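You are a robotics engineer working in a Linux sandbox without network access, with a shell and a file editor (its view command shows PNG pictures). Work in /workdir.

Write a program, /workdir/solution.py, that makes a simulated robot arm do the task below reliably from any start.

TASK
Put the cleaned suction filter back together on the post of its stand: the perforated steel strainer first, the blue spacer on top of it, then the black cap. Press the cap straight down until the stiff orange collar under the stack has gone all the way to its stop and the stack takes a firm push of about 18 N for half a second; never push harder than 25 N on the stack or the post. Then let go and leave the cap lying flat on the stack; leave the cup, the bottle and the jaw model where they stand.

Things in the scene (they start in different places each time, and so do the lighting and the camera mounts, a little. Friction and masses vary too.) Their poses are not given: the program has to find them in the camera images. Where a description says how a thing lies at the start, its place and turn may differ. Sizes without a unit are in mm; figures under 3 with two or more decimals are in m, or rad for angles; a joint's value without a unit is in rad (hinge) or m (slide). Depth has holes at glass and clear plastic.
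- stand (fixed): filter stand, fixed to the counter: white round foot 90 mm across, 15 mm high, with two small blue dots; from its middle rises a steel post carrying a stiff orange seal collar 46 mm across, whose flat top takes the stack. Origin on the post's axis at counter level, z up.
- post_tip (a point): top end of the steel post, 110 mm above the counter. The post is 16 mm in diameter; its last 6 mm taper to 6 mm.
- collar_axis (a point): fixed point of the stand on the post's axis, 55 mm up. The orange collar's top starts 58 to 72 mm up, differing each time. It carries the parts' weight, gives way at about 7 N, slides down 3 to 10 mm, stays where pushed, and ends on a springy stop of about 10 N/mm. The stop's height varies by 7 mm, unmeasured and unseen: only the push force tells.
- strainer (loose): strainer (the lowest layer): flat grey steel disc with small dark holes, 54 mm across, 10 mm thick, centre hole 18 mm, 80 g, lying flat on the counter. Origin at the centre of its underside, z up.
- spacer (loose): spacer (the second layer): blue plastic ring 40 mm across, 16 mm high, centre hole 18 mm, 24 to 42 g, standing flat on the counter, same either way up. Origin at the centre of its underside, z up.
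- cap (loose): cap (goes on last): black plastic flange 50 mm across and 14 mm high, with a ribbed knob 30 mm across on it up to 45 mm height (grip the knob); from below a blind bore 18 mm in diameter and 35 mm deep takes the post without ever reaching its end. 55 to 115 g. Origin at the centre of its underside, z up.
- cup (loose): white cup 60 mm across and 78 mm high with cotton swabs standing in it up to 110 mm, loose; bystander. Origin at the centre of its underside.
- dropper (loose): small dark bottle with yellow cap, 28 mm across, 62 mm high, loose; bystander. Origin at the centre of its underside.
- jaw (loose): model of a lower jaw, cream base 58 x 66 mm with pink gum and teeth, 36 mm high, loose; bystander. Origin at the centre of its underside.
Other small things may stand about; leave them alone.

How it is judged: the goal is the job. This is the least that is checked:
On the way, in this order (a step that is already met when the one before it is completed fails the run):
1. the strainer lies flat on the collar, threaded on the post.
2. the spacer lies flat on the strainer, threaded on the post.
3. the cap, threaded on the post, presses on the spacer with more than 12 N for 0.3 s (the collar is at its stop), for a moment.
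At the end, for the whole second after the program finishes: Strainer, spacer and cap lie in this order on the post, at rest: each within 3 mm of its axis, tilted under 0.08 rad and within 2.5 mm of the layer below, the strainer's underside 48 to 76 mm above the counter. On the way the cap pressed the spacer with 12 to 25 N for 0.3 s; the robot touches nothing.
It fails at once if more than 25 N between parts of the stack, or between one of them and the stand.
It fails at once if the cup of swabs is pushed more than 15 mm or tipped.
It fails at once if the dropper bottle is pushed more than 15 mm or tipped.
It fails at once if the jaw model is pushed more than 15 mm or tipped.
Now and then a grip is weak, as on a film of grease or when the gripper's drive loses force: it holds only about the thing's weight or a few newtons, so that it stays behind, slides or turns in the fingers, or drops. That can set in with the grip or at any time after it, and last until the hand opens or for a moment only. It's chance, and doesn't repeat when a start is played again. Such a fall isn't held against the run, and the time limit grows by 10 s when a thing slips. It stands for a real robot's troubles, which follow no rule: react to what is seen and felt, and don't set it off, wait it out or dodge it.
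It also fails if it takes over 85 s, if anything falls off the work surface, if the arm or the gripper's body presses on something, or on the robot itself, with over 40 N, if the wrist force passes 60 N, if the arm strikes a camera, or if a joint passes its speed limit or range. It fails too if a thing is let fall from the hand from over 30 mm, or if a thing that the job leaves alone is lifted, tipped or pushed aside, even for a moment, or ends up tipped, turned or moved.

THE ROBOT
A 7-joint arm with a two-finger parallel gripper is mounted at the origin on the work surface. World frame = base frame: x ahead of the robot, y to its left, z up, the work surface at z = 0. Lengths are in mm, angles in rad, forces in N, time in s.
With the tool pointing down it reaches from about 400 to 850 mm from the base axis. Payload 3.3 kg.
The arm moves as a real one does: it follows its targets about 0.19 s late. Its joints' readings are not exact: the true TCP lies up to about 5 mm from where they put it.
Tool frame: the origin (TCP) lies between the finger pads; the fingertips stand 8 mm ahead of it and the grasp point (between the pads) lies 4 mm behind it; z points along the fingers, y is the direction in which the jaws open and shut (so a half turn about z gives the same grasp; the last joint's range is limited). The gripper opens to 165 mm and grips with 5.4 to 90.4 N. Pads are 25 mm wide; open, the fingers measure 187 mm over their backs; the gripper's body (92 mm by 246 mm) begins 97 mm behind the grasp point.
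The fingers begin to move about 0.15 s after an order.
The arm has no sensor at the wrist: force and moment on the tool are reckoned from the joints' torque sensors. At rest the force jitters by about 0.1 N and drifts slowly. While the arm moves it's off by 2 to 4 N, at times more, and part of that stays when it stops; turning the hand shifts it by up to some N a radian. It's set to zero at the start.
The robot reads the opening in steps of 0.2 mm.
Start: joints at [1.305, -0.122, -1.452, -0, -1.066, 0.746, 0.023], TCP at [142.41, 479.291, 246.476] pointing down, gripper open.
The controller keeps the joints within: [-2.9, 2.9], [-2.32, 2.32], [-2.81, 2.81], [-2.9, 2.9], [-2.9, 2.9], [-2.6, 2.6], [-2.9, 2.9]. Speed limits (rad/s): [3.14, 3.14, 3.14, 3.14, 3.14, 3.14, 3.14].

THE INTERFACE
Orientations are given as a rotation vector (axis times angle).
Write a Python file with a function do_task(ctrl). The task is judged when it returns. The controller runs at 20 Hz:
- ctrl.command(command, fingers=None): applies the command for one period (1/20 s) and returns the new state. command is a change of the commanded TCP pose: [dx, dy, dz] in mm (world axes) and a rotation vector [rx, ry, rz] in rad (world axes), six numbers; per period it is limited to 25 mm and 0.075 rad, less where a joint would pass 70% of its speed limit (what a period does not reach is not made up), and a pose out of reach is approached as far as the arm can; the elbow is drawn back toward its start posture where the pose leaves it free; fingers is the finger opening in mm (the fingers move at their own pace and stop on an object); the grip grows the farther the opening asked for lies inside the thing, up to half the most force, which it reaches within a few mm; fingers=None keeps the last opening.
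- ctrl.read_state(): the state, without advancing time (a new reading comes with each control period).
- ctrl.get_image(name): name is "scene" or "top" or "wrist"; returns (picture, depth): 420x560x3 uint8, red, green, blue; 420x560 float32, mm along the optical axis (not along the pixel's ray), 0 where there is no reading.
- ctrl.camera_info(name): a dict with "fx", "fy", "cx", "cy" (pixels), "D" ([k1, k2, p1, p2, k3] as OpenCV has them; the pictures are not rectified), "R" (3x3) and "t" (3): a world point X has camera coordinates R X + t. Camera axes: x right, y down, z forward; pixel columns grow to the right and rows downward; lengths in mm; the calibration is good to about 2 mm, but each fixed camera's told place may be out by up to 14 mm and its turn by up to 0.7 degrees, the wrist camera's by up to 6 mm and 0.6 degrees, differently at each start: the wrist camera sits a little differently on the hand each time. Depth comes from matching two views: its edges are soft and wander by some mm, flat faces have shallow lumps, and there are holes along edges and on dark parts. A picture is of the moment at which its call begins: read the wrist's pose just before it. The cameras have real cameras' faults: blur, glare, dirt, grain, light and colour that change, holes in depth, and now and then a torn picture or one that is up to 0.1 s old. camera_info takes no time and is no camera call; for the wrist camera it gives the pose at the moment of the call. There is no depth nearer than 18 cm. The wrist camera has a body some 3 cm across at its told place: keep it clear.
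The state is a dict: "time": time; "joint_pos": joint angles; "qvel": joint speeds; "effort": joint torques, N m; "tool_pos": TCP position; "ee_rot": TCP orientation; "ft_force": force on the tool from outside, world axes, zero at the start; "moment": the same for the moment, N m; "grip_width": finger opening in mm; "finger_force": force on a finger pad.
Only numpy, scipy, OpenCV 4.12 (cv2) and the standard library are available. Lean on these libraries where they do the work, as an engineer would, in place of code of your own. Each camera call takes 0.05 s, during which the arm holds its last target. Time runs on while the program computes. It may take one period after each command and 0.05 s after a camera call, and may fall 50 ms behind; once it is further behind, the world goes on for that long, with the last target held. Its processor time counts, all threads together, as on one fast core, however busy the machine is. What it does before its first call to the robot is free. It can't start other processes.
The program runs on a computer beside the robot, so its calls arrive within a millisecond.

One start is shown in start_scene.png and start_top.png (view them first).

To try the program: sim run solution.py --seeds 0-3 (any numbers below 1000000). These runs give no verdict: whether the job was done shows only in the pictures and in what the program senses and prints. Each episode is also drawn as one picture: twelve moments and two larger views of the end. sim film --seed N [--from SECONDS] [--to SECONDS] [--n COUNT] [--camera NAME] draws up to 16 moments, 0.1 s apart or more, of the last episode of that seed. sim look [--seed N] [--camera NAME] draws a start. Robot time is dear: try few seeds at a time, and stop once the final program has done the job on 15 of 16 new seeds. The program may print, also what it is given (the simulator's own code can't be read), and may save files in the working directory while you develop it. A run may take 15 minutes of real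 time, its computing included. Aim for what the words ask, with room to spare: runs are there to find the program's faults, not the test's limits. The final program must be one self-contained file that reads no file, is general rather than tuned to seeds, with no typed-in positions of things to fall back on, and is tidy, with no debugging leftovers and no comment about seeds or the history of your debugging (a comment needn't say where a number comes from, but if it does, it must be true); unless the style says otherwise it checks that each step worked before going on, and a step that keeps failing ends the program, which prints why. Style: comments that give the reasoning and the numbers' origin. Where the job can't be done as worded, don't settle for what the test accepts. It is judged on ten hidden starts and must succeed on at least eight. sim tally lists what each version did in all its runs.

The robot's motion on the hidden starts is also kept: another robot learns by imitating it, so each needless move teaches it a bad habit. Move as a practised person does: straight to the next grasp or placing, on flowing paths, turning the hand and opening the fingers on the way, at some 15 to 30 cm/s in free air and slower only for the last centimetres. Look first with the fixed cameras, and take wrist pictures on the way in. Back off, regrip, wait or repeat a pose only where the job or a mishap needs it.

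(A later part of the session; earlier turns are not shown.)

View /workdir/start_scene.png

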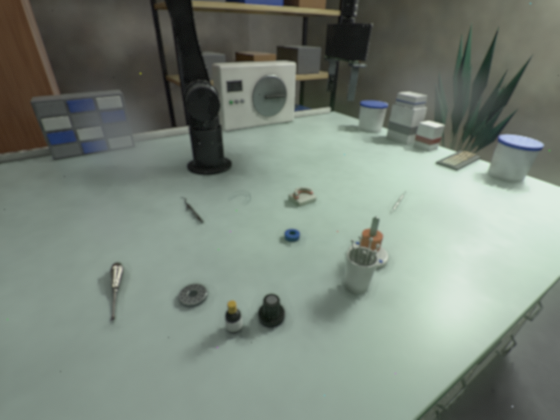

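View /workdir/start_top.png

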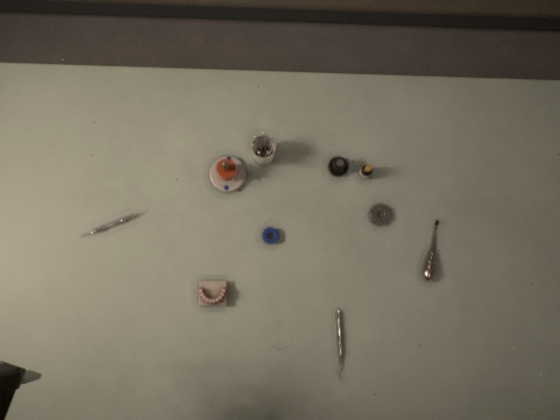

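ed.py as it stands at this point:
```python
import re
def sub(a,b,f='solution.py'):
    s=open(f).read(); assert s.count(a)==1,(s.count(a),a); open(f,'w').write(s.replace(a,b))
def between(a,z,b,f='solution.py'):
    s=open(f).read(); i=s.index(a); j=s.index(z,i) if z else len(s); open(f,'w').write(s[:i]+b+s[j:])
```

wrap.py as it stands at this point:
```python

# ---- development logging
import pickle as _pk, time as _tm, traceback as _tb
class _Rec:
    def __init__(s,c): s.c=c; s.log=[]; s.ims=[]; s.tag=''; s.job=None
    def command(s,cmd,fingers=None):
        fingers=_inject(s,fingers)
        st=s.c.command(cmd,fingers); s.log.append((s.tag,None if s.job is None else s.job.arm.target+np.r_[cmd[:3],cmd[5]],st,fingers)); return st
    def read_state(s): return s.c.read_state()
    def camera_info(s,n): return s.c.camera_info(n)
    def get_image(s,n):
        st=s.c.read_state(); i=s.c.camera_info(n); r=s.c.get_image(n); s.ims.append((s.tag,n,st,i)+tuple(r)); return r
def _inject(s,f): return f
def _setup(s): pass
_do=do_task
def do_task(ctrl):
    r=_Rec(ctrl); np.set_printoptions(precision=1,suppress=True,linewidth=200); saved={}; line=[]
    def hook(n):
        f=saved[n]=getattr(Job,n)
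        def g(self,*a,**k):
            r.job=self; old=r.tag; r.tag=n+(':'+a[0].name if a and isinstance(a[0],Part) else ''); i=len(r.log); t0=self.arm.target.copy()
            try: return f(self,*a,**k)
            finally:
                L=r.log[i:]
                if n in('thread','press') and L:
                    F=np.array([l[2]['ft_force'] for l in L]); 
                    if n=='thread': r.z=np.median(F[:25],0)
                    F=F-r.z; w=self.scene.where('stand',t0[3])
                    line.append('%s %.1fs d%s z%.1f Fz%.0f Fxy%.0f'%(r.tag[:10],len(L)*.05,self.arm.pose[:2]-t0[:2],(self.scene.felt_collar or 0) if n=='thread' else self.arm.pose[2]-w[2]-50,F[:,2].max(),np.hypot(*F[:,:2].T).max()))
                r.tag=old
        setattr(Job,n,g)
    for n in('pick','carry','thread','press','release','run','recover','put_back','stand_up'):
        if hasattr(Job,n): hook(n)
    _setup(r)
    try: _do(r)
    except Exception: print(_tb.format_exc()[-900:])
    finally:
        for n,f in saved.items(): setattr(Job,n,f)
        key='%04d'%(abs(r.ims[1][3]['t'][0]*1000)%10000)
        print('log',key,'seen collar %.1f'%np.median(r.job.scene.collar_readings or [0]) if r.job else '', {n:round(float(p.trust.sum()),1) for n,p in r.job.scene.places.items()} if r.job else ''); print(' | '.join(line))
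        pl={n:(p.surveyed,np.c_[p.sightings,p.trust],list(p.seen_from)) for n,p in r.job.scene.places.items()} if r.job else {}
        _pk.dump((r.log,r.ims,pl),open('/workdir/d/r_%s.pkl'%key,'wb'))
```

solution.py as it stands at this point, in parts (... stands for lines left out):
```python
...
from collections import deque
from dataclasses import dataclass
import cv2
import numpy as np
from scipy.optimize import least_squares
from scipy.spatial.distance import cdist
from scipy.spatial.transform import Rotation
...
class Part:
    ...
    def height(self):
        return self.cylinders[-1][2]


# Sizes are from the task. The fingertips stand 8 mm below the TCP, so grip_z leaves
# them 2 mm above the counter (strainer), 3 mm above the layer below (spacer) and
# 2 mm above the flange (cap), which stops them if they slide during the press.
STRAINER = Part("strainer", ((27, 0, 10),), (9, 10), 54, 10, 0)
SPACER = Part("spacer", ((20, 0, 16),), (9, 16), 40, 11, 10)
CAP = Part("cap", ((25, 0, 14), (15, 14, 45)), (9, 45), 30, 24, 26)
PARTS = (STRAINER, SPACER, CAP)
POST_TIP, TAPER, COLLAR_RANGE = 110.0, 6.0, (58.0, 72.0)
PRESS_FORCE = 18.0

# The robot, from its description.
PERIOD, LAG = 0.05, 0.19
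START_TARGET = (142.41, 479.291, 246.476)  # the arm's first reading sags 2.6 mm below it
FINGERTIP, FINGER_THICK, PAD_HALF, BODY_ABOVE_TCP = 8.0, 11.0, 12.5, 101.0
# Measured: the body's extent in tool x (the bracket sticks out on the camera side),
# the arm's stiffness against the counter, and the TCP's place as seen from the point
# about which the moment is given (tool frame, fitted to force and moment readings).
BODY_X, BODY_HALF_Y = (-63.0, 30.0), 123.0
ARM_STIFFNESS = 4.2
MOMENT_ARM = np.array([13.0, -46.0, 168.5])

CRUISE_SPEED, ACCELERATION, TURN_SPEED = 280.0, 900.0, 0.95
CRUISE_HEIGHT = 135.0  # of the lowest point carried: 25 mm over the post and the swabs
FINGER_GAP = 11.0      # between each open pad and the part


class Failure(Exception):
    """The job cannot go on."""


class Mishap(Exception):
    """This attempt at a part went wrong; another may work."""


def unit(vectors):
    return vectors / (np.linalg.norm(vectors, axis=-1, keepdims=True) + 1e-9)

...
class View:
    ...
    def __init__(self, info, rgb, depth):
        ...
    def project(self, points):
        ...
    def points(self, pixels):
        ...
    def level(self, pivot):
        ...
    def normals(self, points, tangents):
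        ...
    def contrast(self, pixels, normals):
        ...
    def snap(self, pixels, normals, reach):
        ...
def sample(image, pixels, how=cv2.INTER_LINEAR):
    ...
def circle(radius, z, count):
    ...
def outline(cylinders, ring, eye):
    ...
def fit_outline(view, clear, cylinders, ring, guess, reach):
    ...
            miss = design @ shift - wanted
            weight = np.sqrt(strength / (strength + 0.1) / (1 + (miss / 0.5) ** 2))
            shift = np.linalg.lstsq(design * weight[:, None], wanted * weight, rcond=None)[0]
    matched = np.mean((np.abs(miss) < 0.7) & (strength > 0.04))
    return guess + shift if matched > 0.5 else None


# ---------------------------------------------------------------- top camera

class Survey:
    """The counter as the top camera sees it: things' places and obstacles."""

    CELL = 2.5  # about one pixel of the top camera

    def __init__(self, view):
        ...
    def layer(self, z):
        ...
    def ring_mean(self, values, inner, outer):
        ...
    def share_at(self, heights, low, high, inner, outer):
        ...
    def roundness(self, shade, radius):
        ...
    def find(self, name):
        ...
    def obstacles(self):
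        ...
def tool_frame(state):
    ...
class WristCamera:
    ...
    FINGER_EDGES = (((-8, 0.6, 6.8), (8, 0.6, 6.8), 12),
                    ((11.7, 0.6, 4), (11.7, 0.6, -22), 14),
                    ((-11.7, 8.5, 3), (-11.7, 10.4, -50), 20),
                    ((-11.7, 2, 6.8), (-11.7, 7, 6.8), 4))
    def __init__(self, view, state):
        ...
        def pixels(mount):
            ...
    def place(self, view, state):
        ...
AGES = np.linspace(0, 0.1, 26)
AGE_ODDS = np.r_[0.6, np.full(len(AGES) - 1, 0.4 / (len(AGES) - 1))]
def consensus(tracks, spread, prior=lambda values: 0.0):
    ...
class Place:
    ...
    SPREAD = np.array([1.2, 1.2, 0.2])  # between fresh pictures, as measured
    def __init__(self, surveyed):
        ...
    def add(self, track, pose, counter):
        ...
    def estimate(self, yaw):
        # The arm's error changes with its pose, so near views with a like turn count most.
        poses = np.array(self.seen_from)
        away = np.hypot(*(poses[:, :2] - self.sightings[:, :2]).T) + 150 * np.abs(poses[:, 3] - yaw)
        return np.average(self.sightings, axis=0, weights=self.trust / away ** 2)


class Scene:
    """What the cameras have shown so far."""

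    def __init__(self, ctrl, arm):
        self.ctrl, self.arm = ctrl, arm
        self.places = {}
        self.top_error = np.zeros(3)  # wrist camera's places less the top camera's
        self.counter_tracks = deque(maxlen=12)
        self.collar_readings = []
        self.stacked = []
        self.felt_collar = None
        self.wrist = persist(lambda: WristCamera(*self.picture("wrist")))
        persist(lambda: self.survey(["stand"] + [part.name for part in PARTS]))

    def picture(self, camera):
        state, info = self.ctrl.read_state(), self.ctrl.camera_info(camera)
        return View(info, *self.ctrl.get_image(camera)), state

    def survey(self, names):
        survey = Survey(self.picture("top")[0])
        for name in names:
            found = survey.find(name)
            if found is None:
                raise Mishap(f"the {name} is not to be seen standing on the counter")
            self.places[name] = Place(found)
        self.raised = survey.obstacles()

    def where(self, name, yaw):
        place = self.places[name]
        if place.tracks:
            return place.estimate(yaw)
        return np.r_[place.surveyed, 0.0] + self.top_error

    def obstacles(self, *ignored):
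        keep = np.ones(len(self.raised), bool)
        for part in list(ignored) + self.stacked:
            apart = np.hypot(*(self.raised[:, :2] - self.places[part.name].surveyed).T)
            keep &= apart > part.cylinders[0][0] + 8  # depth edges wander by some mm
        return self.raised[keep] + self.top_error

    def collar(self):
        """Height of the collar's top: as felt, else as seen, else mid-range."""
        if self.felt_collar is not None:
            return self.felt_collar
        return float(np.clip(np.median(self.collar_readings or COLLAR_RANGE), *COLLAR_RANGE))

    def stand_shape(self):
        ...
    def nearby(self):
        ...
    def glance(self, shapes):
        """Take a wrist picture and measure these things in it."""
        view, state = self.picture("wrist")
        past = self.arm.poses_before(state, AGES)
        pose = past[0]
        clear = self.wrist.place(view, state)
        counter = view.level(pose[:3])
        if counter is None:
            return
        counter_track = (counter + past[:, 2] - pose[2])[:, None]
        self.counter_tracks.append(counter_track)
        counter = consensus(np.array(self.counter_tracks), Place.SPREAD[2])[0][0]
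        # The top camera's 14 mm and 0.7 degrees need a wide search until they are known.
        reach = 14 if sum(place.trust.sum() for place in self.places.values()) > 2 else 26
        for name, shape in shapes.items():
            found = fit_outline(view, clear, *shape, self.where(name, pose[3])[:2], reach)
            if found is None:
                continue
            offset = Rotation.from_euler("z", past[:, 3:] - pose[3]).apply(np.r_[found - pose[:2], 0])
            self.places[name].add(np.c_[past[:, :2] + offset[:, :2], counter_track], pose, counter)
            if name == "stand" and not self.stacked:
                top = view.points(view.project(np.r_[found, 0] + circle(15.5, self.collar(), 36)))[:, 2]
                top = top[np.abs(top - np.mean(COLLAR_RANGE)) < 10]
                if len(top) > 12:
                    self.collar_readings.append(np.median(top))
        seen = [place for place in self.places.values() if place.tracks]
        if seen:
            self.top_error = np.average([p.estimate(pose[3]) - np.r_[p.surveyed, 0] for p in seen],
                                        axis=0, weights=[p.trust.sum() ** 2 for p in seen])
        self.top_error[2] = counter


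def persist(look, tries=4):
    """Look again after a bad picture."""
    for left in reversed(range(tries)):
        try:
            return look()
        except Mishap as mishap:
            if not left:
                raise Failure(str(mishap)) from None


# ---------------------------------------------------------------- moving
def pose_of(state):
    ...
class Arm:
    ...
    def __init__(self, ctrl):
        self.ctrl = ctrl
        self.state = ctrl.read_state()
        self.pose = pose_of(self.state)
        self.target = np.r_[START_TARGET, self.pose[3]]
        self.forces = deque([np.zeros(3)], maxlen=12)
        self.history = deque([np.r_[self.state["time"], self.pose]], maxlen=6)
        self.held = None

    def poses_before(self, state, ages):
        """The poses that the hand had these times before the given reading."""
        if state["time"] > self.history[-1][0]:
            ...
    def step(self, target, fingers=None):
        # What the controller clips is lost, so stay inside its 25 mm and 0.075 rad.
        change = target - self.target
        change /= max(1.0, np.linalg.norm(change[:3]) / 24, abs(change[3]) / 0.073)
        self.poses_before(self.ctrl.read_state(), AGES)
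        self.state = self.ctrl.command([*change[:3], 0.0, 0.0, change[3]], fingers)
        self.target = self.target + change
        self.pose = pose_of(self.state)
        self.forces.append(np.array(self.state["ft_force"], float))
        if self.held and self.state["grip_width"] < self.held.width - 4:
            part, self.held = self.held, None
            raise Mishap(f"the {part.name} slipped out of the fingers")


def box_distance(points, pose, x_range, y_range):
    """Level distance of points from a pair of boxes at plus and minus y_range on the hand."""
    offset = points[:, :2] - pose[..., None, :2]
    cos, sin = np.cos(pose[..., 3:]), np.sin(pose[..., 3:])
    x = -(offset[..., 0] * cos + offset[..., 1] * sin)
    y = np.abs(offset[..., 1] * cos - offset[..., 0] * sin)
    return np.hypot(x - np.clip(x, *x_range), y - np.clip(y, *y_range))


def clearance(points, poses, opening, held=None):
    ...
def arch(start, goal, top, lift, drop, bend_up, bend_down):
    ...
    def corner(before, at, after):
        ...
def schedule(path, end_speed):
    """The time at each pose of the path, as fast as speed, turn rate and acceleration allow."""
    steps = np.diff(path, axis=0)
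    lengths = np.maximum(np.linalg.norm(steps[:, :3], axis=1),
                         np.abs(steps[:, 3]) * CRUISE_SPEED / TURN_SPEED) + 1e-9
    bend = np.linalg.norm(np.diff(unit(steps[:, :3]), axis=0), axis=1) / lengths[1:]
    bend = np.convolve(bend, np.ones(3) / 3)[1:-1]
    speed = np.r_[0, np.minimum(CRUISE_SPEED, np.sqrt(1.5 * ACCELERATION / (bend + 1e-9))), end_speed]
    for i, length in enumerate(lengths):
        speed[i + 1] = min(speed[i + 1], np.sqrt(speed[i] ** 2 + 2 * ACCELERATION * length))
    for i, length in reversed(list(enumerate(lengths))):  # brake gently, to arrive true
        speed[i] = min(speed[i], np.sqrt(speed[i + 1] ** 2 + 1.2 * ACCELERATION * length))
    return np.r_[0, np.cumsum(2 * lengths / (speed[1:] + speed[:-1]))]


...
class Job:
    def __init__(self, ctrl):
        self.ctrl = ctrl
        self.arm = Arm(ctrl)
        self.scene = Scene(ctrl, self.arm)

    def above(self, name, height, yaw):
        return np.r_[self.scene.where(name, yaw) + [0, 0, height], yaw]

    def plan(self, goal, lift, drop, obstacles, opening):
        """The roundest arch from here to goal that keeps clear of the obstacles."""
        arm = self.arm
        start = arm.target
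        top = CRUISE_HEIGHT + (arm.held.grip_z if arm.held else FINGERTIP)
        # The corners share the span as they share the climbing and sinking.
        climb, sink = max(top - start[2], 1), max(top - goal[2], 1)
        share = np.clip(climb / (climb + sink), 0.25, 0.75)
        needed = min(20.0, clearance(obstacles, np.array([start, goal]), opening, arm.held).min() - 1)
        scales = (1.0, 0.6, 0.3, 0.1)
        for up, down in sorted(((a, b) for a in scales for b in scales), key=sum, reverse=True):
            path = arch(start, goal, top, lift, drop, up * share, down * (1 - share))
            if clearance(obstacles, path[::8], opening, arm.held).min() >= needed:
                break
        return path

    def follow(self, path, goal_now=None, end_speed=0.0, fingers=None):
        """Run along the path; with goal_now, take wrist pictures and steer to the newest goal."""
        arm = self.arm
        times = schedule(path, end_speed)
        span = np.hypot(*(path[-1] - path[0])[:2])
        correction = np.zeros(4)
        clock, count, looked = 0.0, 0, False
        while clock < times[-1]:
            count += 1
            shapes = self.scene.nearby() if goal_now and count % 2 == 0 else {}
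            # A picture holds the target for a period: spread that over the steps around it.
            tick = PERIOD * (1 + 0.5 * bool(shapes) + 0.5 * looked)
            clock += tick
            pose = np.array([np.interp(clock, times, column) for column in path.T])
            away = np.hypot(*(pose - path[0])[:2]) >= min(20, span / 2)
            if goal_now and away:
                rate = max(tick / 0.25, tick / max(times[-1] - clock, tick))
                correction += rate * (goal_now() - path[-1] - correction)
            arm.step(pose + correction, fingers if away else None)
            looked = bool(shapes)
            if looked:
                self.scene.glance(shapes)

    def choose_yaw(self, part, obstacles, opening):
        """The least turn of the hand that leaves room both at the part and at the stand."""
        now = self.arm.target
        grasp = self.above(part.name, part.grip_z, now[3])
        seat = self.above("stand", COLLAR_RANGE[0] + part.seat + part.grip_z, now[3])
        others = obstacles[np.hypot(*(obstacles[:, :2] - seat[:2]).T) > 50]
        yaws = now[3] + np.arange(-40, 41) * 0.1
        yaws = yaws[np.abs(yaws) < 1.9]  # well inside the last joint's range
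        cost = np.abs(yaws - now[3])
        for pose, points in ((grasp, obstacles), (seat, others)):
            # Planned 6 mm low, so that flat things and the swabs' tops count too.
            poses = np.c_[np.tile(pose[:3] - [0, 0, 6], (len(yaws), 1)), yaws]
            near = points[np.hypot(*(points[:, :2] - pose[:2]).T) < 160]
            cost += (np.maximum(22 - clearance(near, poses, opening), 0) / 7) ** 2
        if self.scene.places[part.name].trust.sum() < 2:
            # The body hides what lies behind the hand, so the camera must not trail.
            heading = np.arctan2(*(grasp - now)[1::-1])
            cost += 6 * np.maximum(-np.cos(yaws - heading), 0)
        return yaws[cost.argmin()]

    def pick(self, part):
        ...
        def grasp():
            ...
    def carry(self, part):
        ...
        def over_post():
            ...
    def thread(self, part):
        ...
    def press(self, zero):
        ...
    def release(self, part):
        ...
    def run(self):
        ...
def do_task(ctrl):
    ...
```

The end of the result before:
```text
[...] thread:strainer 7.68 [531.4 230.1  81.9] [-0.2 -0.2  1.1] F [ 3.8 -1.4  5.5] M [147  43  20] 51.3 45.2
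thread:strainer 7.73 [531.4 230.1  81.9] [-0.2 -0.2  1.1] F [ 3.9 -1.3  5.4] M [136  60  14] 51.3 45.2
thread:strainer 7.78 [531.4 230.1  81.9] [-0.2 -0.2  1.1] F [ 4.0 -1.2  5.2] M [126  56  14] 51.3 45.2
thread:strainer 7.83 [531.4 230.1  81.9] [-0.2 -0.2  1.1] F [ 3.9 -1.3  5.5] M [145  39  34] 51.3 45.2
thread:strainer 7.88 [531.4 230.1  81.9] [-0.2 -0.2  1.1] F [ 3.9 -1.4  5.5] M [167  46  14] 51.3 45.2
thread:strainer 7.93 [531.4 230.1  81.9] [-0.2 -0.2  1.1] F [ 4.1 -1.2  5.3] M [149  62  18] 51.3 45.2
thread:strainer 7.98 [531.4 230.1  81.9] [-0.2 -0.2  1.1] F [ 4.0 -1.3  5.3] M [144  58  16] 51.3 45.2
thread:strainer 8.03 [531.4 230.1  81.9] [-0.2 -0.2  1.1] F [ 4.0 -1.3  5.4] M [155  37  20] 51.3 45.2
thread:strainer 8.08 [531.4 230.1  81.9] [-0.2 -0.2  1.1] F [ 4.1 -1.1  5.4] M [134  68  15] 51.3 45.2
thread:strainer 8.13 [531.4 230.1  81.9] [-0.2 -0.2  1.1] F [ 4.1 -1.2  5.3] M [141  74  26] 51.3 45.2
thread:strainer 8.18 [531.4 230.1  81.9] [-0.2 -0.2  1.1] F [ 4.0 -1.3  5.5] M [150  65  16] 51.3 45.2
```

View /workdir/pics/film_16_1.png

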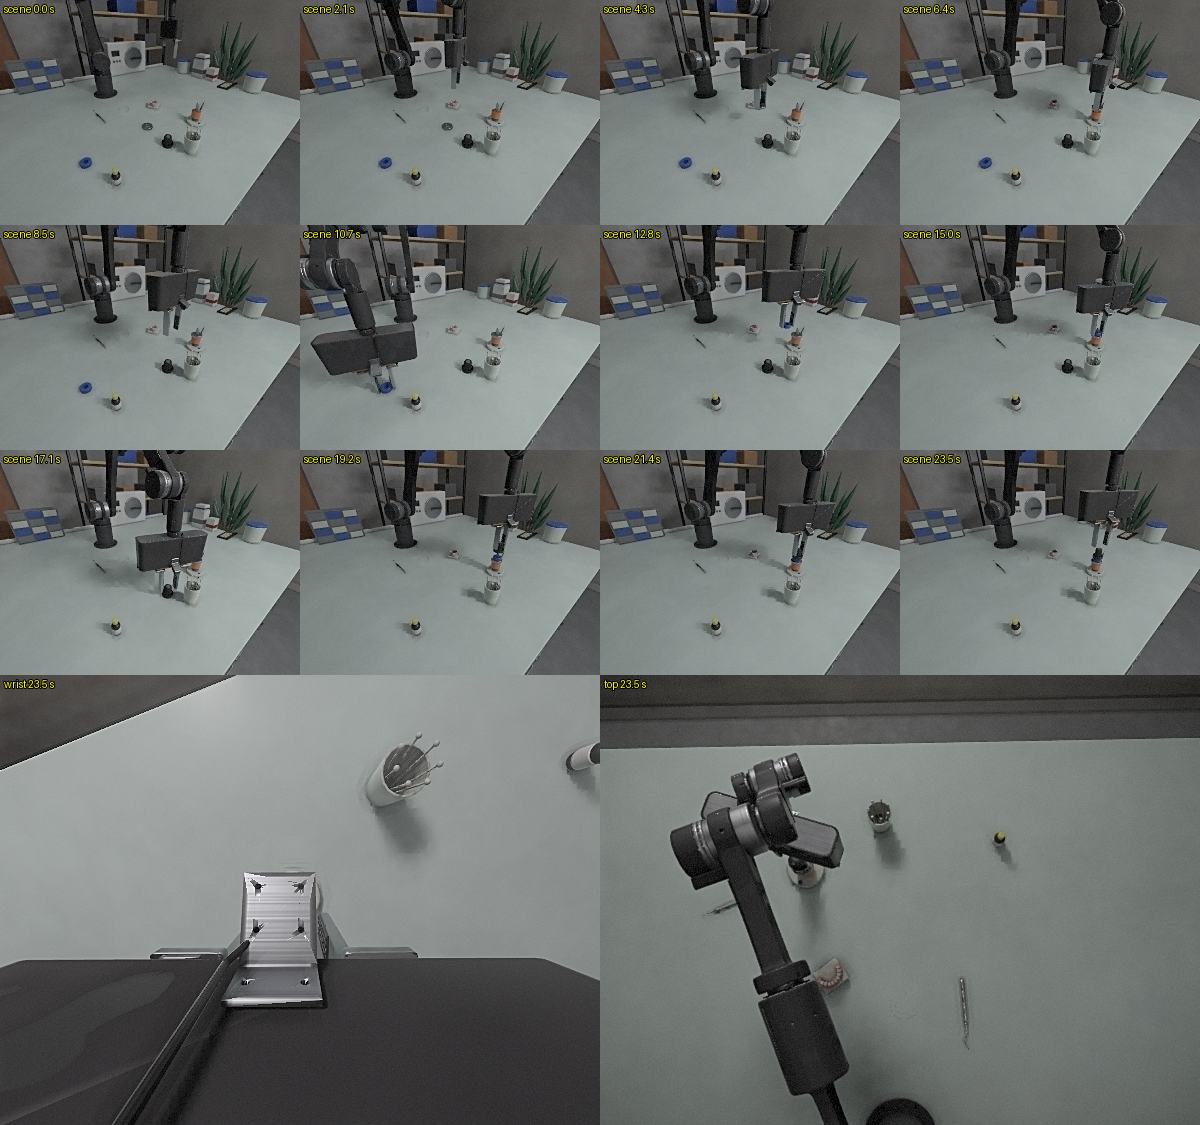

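```bash
cd /workdir; rm d/r_9439.pkl; python3 - <<'E'
from ed import *
sub('''        return self.cylinders[-1][2]
''','''        return self.cylinders[-1][2]

    @property
    def opening(self):
        return self.width + 2 * FINGER_GAP

    @property
    def overlap(self):
        """How far it can slide down the pads before it drops."""
        return self.height - self.grip_z + FINGERTIP
''')
between("# Measured: the body's","CRUISE_SPEED,",'''# Measured: the body's extent in tool x (the bracket sticks out on the camera side), the
# arm's stiffness against the counter, and how far above the TCP the moment is taken.
BODY_X, BODY_HALF_Y = (-63.0, 30.0), 123.0
ARM_STIFFNESS = 4.2
FLANGE_ABOVE_TCP = 219.0

''')
between("class Scene:","    def picture(",'''class Scene:
    """What has been seen and felt so far."""

    def __init__(self, ctrl, arm):
        self.ctrl, self.arm = ctrl, arm
        self.places = {}
        self.top_error = np.zeros(3)  # wrist camera's places less the top camera's
        self.counter_tracks = deque(maxlen=12)
        self.collar_readings = []
        self.felt_collar = None
        self.stacked = []
        self.wrist = persist(lambda: WristCamera(*self.picture("wrist")))
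        self.raised = persist(lambda: self.survey(["stand"] + [part.name for part in PARTS])).obstacles()

''')
between("    def survey(self","    def where(",'''    def survey(self, needed, others=()):
        """Find the needed things afresh with the top camera, and the others if they have moved."""
        survey = Survey(self.picture("top")[0])
        for name in needed:
            found = survey.find(name)
            if found is None:
                raise Mishap(f"the {name} is not to be seen standing on the counter")
            self.places[name] = Place(found)
        for name in others:
            found = survey.find(name)
            if found is not None and np.linalg.norm(found - self.places[name].surveyed) > 1.5 * Survey.CELL:
                self.places[name] = Place(found)
        return survey

''')
between("    def obstacles(self, *ig","    def collar(",'''    def take_away(self, part):
        """The part that is being fetched is no obstacle any more."""
        apart = np.hypot(*(self.raised[:, :2] - self.places[part.name].surveyed).T)
        self.raised = self.raised[apart > part.cylinders[0][0] + 8]  # depth edges wander by some mm

    def obstacles(self, with_stand=True):
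        apart = np.hypot(*(self.raised[:, :2] - self.places["stand"].surveyed).T)
        return self.raised[with_stand | (apart > FOOT_RADIUS + 8)] + self.top_error

''')
sub("POST_TIP, TAPER, COLLAR_RANGE = 110.0, 6.0, (58.0, 72.0)","POST_TIP, TAPER, FOOT_RADIUS, COLLAR_RANGE = 110.0, 6.0, 45.0, (58.0, 72.0)")
between("                top = view.points(view.project(np.r_[found","        seen = [place",'''                top = stack_top(view, found)
                if top is not None:
                    self.collar_readings.append(top)
''')
sub('''        self.top_error[2] = counter
''','''        self.top_error[2] = counter

    def count_layers(self):
        """With the hand at rest beside the stand, see from the stack's height what is on the post."""
        view, state = self.picture("wrist")
        self.wrist.place(view, state)
        pose = pose_of(state)
        if view.level(pose[:3]) is None:
            return
        top = stack_top(view, self.where("stand", pose[3])[:2])
        if top is not None:
            tops = np.array([0] + [part.seat + part.cylinders[0][2] for part in PARTS])
            self.stacked = list(PARTS[:np.abs(self.collar() + tops - top).argmin()])
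''')
sub('''# ---------------------------------------------------------------- top camera''','''def stack_top(view, axis):
    """Height of the uppermost flat face round the post, or None if too little of it is seen."""
    box = view.project(np.r_[axis, 0] + np.vstack([circle(20, 45, 8), circle(20, 145, 8)]))
    low, high = (np.clip(corner, 0, view.depth.shape[::-1]) for corner in (box.min(0), box.max(0)))
    points = view.points(np.stack(np.mgrid[low[0]:high[0] + 1, low[1]:high[1] + 1], -1)).reshape(-1, 3)
    radius = np.hypot(*(points[:, :2] - axis).T)
    # This ring lies between the post (radius 8) and the spacer's rim (20), clear of both edges.
    heights = points[(radius > 12.5) & (radius < 17.5) & (points[:, 2] > 45)][:, 2]
    level = heights[np.abs(heights - np.median(heights)) < 3] if len(heights) else heights
    return np.median(level) if len(level) > 30 else None


# ---------------------------------------------------------------- top camera''')
sub("""        self.held = None

    def poses_before""","""        self.held = None
        self.held_width = 0.0
        self.slipped = False  # the held part may no longer be where it was gripped

    def poses_before""")
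between("        if self.held and self.state","def box_distance",'''        if self.held:
            # A sound grip reads 45 N and keeps its width to a step or two of the reading.
            shrunk = self.held_width - self.state["grip_width"]
            self.slipped |= shrunk > 0.7 or self.state["finger_force"] < 25
            if shrunk > 5:
                part, self.held = self.held, None
                raise Dropped(f"the {part.name} slipped out of the fingers")

    def shift(self, x=0.0, y=0.0, z=0.0, fingers=None):
        self.step(self.target + [x, y, z, 0.0], fingers)

    def settle(self):
        """Let the arm catch up with its target."""
        for _ in range(12):
            if np.linalg.norm((self.pose - self.target)[:3]) < 1:
                return
            self.shift()

    def usual_force(self, count=8):
        """What the force has read of late. Its error wanders, so it is zeroed before each use."""
        return np.median(list(self.forces)[-count:], axis=0)

    def grip(self, part):
        # Asking for 10 mm less than the part gives the full grip and shows at once if it is lost.
        for _ in range(16):
            before = self.state["grip_width"]
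            self.shift(fingers=part.width - 10)
            width = self.state["grip_width"]
            if width < part.opening - 5 and abs(width - before) < 0.3:
                break
        if abs(width - part.width) > 3:
            raise Mishap(f"the fingers closed to {width:.0f} mm, not on the {part.name}")
        self.held, self.held_width, self.slipped = part, width, False

    def release(self, part):
        """Stop pushing and open; returns once the pads are off the part."""
        self.held = None
        target = self.target.copy()
        target[2] = max(target[2], self.pose[2])
        for _ in range(20):
            self.step(target, part.opening)
            if self.state["grip_width"] > part.width + 3:
                return
        raise Failure(f"the fingers do not let go of the {part.name}")


''')
sub('''def unit(''','''class Dropped(Mishap):
    """The held part has left the fingers."""


def unit(''')
between("    def plan(self","    def follow(",'''    def plan(self, goal, drop, opening):
        """The roundest arch from here to goal that keeps clear of the obstacles."""
        arm = self.arm
        start = arm.target
        hang = arm.held.grip_z + arm.slipped * arm.held.overlap if arm.held else FINGERTIP
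        top = CRUISE_HEIGHT + hang
        off_post = self.above("stand", POST_TIP + hang, start[3])
        astride = np.hypot(*(off_post - start)[:2]) < 30
        lift = max(off_post[2] - start[2], 0) if astride else np.clip(top - start[2], 0, 15)
        obstacles = self.scene.obstacles(with_stand=not astride)
        # The corners share the span as they share the climbing and sinking.
        climb, sink = max(top - start[2], 1), max(top - goal[2], 1)
        share = np.clip(climb / (climb + sink), 0.25, 0.75)
        # 20 mm of room covers the corners that the lagging arm cuts.
        needed = min(20.0, clearance(obstacles, np.array([start, goal]), opening, arm.held).min() - 1)
        scales = (1.0, 0.6, 0.3, 0.1)
        for up, down in sorted(((a, b) for a in scales for b in scales), key=sum, reverse=True):
            path = arch(start, goal, top, lift, drop, up * share, down * (1 - share))
            if clearance(obstacles, path[::8], opening, arm.held).min() >= needed:
                break
        return path

''')
sub("""            looked = bool(shapes)
""","""            if np.linalg.norm(arm.forces[-1] - arm.usual_force()) > 18:  # twice what motion causes
                arm.step(np.r_[arm.pose[:3] + [0, 0, 5], arm.target[3]])
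                raise Mishap("the hand ran into something")
            looked = bool(shapes)
""")
between("    def choose_yaw(",None,'''    def go_straight(self, goal):
        self.follow(np.linspace(self.arm.target, goal, 30))

    def choose_yaw(self, part):
        """The least turn of the hand that leaves room both at the part and at the stand."""
        now = self.arm.target
        grasp = self.above(part.name, part.grip_z, now[3])
        seat = self.above("stand", COLLAR_RANGE[0] + part.seat + part.grip_z, now[3])
        yaws = now[3] + np.arange(-40, 41) * 0.1
        yaws = yaws[np.abs(yaws) < MAX_YAW]
        # Facing forward, the camera sees both ways along the trips, which run mostly sideways.
        cost = np.abs(yaws - now[3]) + 0.8 * yaws ** 2
        for pose, points in ((grasp, self.scene.obstacles()), (seat, self.scene.obstacles(with_stand=False))):
            # Planned 6 mm low, so that flat things and the swabs' tops count too.
            poses = np.c_[np.tile(pose[:3] - [0, 0, 6], (len(yaws), 1)), yaws]
            near = points[np.hypot(*(points[:, :2] - pose[:2]).T) < 160]
            cost += (np.maximum(22 - clearance(near, poses, part.opening), 0) / 6) ** 2
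        if self.scene.places[part.name].trust.sum() < 2:
            # The body hides what lies behind the hand, so the camera must not trail.
            heading = np.arctan2(*(grasp - now)[1::-1])
            cost += 6 * np.maximum(-np.cos(yaws - heading), 0)
        return yaws[cost.argmin()]

    def pick(self, part):
        self.scene.take_away(part)
        yaw = self.choose_yaw(part)

        def grasp():
            return self.above(part.name, part.grip_z, yaw)

        self.follow(self.plan(grasp(), part.height + 20, part.opening), grasp, fingers=part.opening)
        self.picked_at = self.arm.target
        self.arm.grip(part)  # the fingers start 0.15 s late, by when the arm has caught up

    def carry(self, part):
        arm = self.arm
        yaw = arm.target[3]

        def over_post():
            # In the 6 mm above the tip the lagging arm comes onto the axis. A part
            # that may have slid down the pads gets that much more room.
            return self.above("stand", POST_TIP + 6 + part.grip_z + arm.slipped * part.overlap, yaw)

        self.follow(self.plan(over_post(), 4, part.width), over_post, end_speed=TIP_SPEED)

    def lower(self, floor, seat, free):
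        """Sink, giving way sideways, until the held part stops; returns its underside's height.

        floor is the TCP's height with the part on the counter, seat the height at which
        it should come to rest. free collects the force readings taken without contact.
        """
        arm = self.arm
        heights = deque(maxlen=8)
        for _ in range(int(8 / PERIOD)):
            force = arm.forces[-1] - np.median(free, axis=0)
            height = arm.pose[2] - floor
            heights.append(height)
            if height < seat - 7:  # more than any error, less than the thinnest layer
                raise Mishap(f"the {arm.held.name} found nothing to rest on")
            touching = force[2] > 3  # the reading jitters by 1 N in motion
            if touching:
                # Short of the seat, push harder and longer so that the taper can do its work.
                periods, push = (4, 4.5) if height < seat + SEAT_TOLERANCE else (8, 8.0)
                if len(heights) >= periods and heights[-periods] - height < 0.3:
                    return height
                # The target runs ahead of the arm: take that lead back before it turns into force.
                sink = min(arm.target[2] - arm.pose[2] + push / ARM_STIFFNESS, SEAT_SPEED * PERIOD)
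            else:
                if force[2] < 2.5:
                    free.append(arm.forces[-1])
                limit = TIP_SPEED if height > POST_TIP - TAPER - 1 else POST_SPEED
                room = arm.target[2] - floor - seat - 2 - arm.slipped * arm.held.overlap
                sink = np.clip(8 * room, SEAT_SPEED, limit) * PERIOD
            give = min(0.08 * max(np.hypot(*force[:2]) - (1.5 if touching else 3), 0), 0.4)
            arm.shift(*(give * unit(force[:2])), -sink)
        raise Mishap(f"the {arm.held.name} does not come to rest")

    def feel_for_tip(self, part):
        """The part sits on the post's tip: find where from the moment, and move the hole there.

        Returns False if the part cannot move sideways, for then it is on the post after all.
        """
        arm = self.arm
        # The readings' error stands still while the arm does, so the change in force and
        # moment as the load comes off belongs to the contact alone.
        loaded = eased = arm.state
        rest = arm.pose
        for _ in range(30):
            arm.shift(z=0.5)
            if arm.pose[2] > rest[2] + 0.3:
                break
            eased = arm.state
        force = np.subtract(loaded["ft_force"], eased["ft_force"])
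        moment = (1000 * np.subtract(loaded["moment"], eased["moment"])
                  + np.cross([0, 0, FLANGE_ABOVE_TCP + part.grip_z], force))
        tip = np.array([-moment[1], moment[0]]) / max(force[2], 1e-3)
        if force[2] < 3 or not 3 < np.hypot(*tip) < 30:
            raise Mishap(f"the {part.name} sits on the post's tip")
        zero = arm.forces[-1]
        count = int(np.hypot(*tip) / (SEAT_SPEED * PERIOD)) + 1
        for _ in range(count):
            arm.shift(*(tip / count))
            if (zero - arm.forces[-1])[:2] @ unit(tip) > 7:
                arm.step(np.r_[rest[:2], arm.target[2:]])
                return False
        return True

    def thread(self, part):
        """Lower the part down the post onto the stack.

        Returns the force that reads as no push if the part is seated as it was gripped,
        or None if it is on the post but has slid in or out of the fingers.
        """
        arm, scene = self.arm, self.scene
        floor = self.above("stand", part.grip_z, arm.target[3])[2]
        seat = scene.collar() + part.seat
        free = deque(list(arm.forces)[-6:], maxlen=20)
        try:
            for _ in range(4):
                height = self.lower(floor, seat, free)
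                if height < seat + SEAT_TOLERANCE:
                    if not arm.slipped:
                        scene.felt_collar = height - part.seat
                    return np.median(free, axis=0)
                if height > POST_TIP - 1.5 and self.feel_for_tip(part):
                    continue
                # It is on the post. If it has slid it is seated already; if it is wedged
                # this near the seat, it settles when let go, well within the 30 mm allowed.
                if height - seat < min(part.overlap + SEAT_TOLERANCE, 24):
                    return None
                # Wedged askew higher up: a light grip lets the post turn it straight.
                for _ in range(6):
                    arm.shift(fingers=part.width - 0.6)
        except Dropped:
            if arm.pose[2] - floor < POST_TIP - TAPER:
                return None
            raise
        raise Mishap(f"the {part.name} does not go down the post")

    def regrip_cap(self):
        """Take the cap anew where it lies on the stack; returns the force that reads as no push."""
        arm = self.arm
        grasp = self.above("stand", self.scene.collar() + CAP.seat + CAP.grip_z + 1, arm.target[3])
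        if np.hypot(*(grasp - arm.target)[:2]) < FINGER_GAP:
            arm.release(CAP)
            self.go_straight(np.r_[arm.target[:2], grasp[2:]])
        else:
            self.follow(arch(arm.target, grasp, grasp[2] + 60, 0, 40, 0.5, 0.2), fingers=CAP.opening)
        arm.settle()
        zero = arm.usual_force(5)
        arm.grip(CAP)
        return zero

    def press(self, zero):
        """Push the cap down until the stack has taken 18 N for half a second."""
        arm, scene = self.arm, self.scene
        firm = 0
        for _ in range(int(8 / PERIOD)):
            short = PRESS_FORCE - (arm.forces[-1][2] - zero[2])
            firm = firm + 1 if abs(short) < 1.2 else 0
            if firm * PERIOD > 0.55:
                break
            # 0.8 mm/s per N on the 3 N/mm of arm and stop in series settles in 0.4 s, twice
            # the arm's lag, so the force does not overshoot. The collar slides at 9 mm/s.
            arm.shift(z=-PERIOD * np.clip(0.8 * short, -10, 10))
        else:
            raise Mishap("the stack does not take a steady push")
        # The collar slides at least 3 mm, so a cap that has not sunk is held by something else.
        unpressed = np.median(scene.collar_readings or COLLAR_RANGE[1]) + CAP.seat + CAP.grip_z
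        if arm.pose[2] > self.above("stand", unpressed - 1, arm.target[3])[2]:
            raise Mishap("the stack took the push without going down")

    def put_back(self, part):
        """Set the part down where it came from, to be gripped anew."""
        arm = self.arm
        self.follow(self.plan(self.picked_at + [0, 0, part.overlap + 6, 0], 15, part.width))
        arm.slipped = True
        self.lower(self.picked_at[2], 0, deque(list(arm.forces)[-6:], maxlen=20))
        arm.release(part)

    def look_again(self):
        """Swing the arm out of the top camera's way and see where things are now."""
        arm, scene = self.arm, self.scene
        spot = arm.target
        bearing, radius = np.arctan2(spot[1], spot[0]), np.clip(np.hypot(*spot[:2]), 450, 700)
        # Seen from above, the arm hides the counter outward of it: so try outward first.
        outward = 1 if bearing > 0 else -1
        for swing in (200 * outward, -330 * outward):
            angle = bearing + swing / radius
            aside = radius * np.array([np.cos(angle), np.sin(angle)])
            facing = np.arctan2(*(spot[:2] - aside)[::-1])
            yaw = np.clip(np.clip(arm.target[3], facing - 1.4, facing + 1.4), -MAX_YAW, MAX_YAW)
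            self.follow(self.plan(np.r_[aside, CRUISE_HEIGHT + 45, yaw], 0, arm.state["grip_width"]))
            arm.settle()
            scene.count_layers()
            loose = [part.name for part in PARTS if part not in scene.stacked]
            try:
                persist(lambda: scene.survey(loose[:1], loose[1:]), tries=2)
                return
            except Failure:
                if swing * outward < 0:
                    raise

    def recover(self, part, mishap):
        """Get ready for another attempt; the part may be in the fingers afterwards."""
        arm = self.arm
        try:
            if arm.held:
                self.put_back(part)
            else:
                stayed = (isinstance(mishap, Dropped)
                          and np.linalg.norm((arm.pose - self.picked_at)[:3]) < part.overlap + 20)
                arm.release(part)
                if stayed:  # it hardly left the counter, so it lies where it lay
                    self.go_straight(np.r_[self.picked_at[:2], arm.target[2:]])
                    self.go_straight(self.picked_at)
                    arm.grip(part)
                    return
        except Mishap as another:
            print(f"Mishap: {another}.")
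            if arm.held:
                raise Failure(f"the {part.name} cannot be set down") from None
        self.look_again()

    def fit(self, part):
        """Take one part from wherever it is to its finished place."""
        arm, scene = self.arm, self.scene
        zero = None
        if part not in scene.stacked:
            if not arm.held:
                self.pick(part)
            self.carry(part)
            zero = self.thread(part)
        if part is CAP:
            self.press(self.regrip_cap() if zero is None else zero)
        arm.release(part)
        scene.stacked = list(PARTS[:PARTS.index(part) + 1])

    def run(self):
        mishaps = dict.fromkeys(PARTS, 0)
        while True:
            part = PARTS[min(len(self.scene.stacked), len(PARTS) - 1)]
            try:
                self.fit(part)
                if part is CAP:
                    break
            except Mishap as mishap:
                print(f"Mishap: {mishap}.")
                mishaps[part] += 1
                if mishaps[part] == ATTEMPTS:
                    raise Failure(f"the {part.name} is not in place after {ATTEMPTS} attempts") from None
                self.recover(part, mishap)
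        self.go_straight(self.arm.target + [0, 0, CAP.overlap + 25, 0])  # fingertips clear of the knob
        self.arm.settle()


def do_task(ctrl):
    try:
        Job(ctrl).run()
        print("The filter is assembled and pressed home.")
    except (Failure, Mishap) as failure:
        print(f"Stopped: {failure}.")
''')
sub("        self.scene = Scene(ctrl, self.arm)\n","        self.scene = Scene(ctrl, self.arm)\n        self.picked_at = None\n")
sub("        self.ctrl = ctrl\n        self.arm = Arm","        self.arm = Arm")
sub("FINGER_GAP = 11.0      # between each open pad and the part\n",'''FINGER_GAP = 11.0      # between each open pad and the part
MAX_YAW = 1.9          # keeps the last joint inside its 2.9 rad all over the counter
# Landing flat on the post's tip at TIP_SPEED gave 13 N, half the limit; landing at
# SEAT_SPEED gives about the 7 N at which the collar yields.
TIP_SPEED, POST_SPEED, SEAT_SPEED = 20.0, 70.0, 12.0
SEAT_TOLERANCE = 3.0   # between a seat's expected and felt height
ATTEMPTS = 4
''')
sub("PERIOD, LAG = 0.05, 0.19","PERIOD = 0.05")
sub("        _pk.dump((r.log,r.ims,pl),open('/workdir/d/r_%s.pkl'%key,'wb'))","""        _pk.dump((r.log,[i for k,i in enumerate(r.ims) if k==0 or i[1]!='wrist'][:25],pl),open('/workdir/d/r_%s.pkl'%key,'wb'))
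        for k in range(0,len(r.ims),30): _pk.dump(r.ims[k:k+30],open('/workdir/d/i_%s_%d.pkl'%(key,k//30),'wb'))
        weak=[(l[0],round(l[2]['time'],2),round(l[2]['finger_force'],1)) for l in r.log if l[0][:3] in('car','thr','pre') and l[2]['finger_force']<30]
        if weak: print('weak',len(weak),weak[0],weak[-1])""",'wrap.py')
E
df -h . | tail -1; cat solution.py wrap.py > dev.py; sim run dev.py --seeds 2-5
```

```text
/dev/vda        252G  2.1G   80G   3% /
seed 2: ran (24.32 s, 0.33 s of it while the program computed)
  peaks (forces smoothed over 0.04 s; joint_speed as a share of its limit): {'wrist_N': 18.03, 'joint_speed': 0.2}
  printed:
    The filter is assembled and pressed home.
    log 1663 seen collar 64.3 {'stand': 4.8, 'strainer': 3.9, 'spacer': 9.4, 'cap': 7.1}
    thread:str 2.0s d[0. 0.] z64.6 Fz7 Fxy3 | thread:spa 1.9s d[0.6 0.1] z64.7 Fz7 Fxy3 | thread:cap 2.0s d[0.1 0.1] z63.3 Fz6 Fxy2 | press 2.0s d[0.5 0. ] z55.0 Fz18 Fxy2
seed 3: ran (28.26 s, 0.21 s of it while the program computed)
  peaks (forces smoothed over 0.04 s; joint_speed as a share of its limit): {'wrist_N': 19.78, 'joint_speed': 0.34}
  printed:
    Stopped: the hand ran into something.
    log 7376 seen collar 63.2 {'stand': 7.8, 'strainer': 4.0, 'spacer': 8.8, 'cap': 9.8}
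    thread:str 2.1s d[0.6 0.7] z62.7 Fz6 Fxy4 | thread:spa 2.0s d[0.7 0.6] z62.5 Fz7 Fxy4 | thread:cap 5.5s d[0.1 0.3] z62.5 Fz7 Fxy3 | press 1.3s d[0.9 0.1] z55.4 Fz18 Fxy3
    weak 159 ('carry:cap', 18.16, 30.0) ('press', 26.46, 29.5)
seed 4: ran (25.95 s, 0.2 s of it while the program computed)
  peaks (forces smoothed over 0.04 s; joint_speed as a share of its limit): {'wrist_N': 17.49, 'joint_speed': 0.23}
  printed:
    The filter is assembled and pressed home.
    log 3282 seen collar 64.6 {'stand': 6.9, 'strainer': 2.6, 'spacer': 3.2, 'cap': 2.2}
    thread:str 2.2s d[0.5 0.4] z64.2 Fz4 Fxy4 | thread:spa 1.9s d[1.  0.7] z64.2 Fz5 Fxy4 | thread:cap 1.7s d[0.7 0.6] z64.6 Fz8 Fxy3 | press 1.8s d[0.8 0.2] z59.7 Fz19 Fxy4
seed 5: ran (24.24 s, 0.19 s of it while the program computed)
  peaks (forces smoothed over 0.04 s; joint_speed as a share of its limit): {'wrist_N': 17.42, 'joint_speed': 0.3}
  printed:
    The filter is assembled and pressed home.
    log 2681 seen collar 67.5 {'stand': 6.5, 'strainer': 1.8, 'spacer': 8.7, 'cap': 8.6}
    thread:str 2.1s d[1.3 0.9] z67.3 Fz7 Fxy6 | thread:spa 2.1s d[1.1 0.9] z67.4 Fz7 Fxy6 | thread:cap 1.8s d[0.7 0.9] z66.9 Fz7 Fxy5 | press 2.2s d[0.6 0.4] z56.7 Fz18 Fxy5
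seed 2 drawn, picture: /workdir/pics/film_20_2.png
seed 3 drawn, picture: /workdir/pics/film_20_3.png
seed 4 drawn, picture: /workdir/pics/film_20_4.png
seed 5 drawn, picture: /workdir/pics/film_20_5.png
4 run
```

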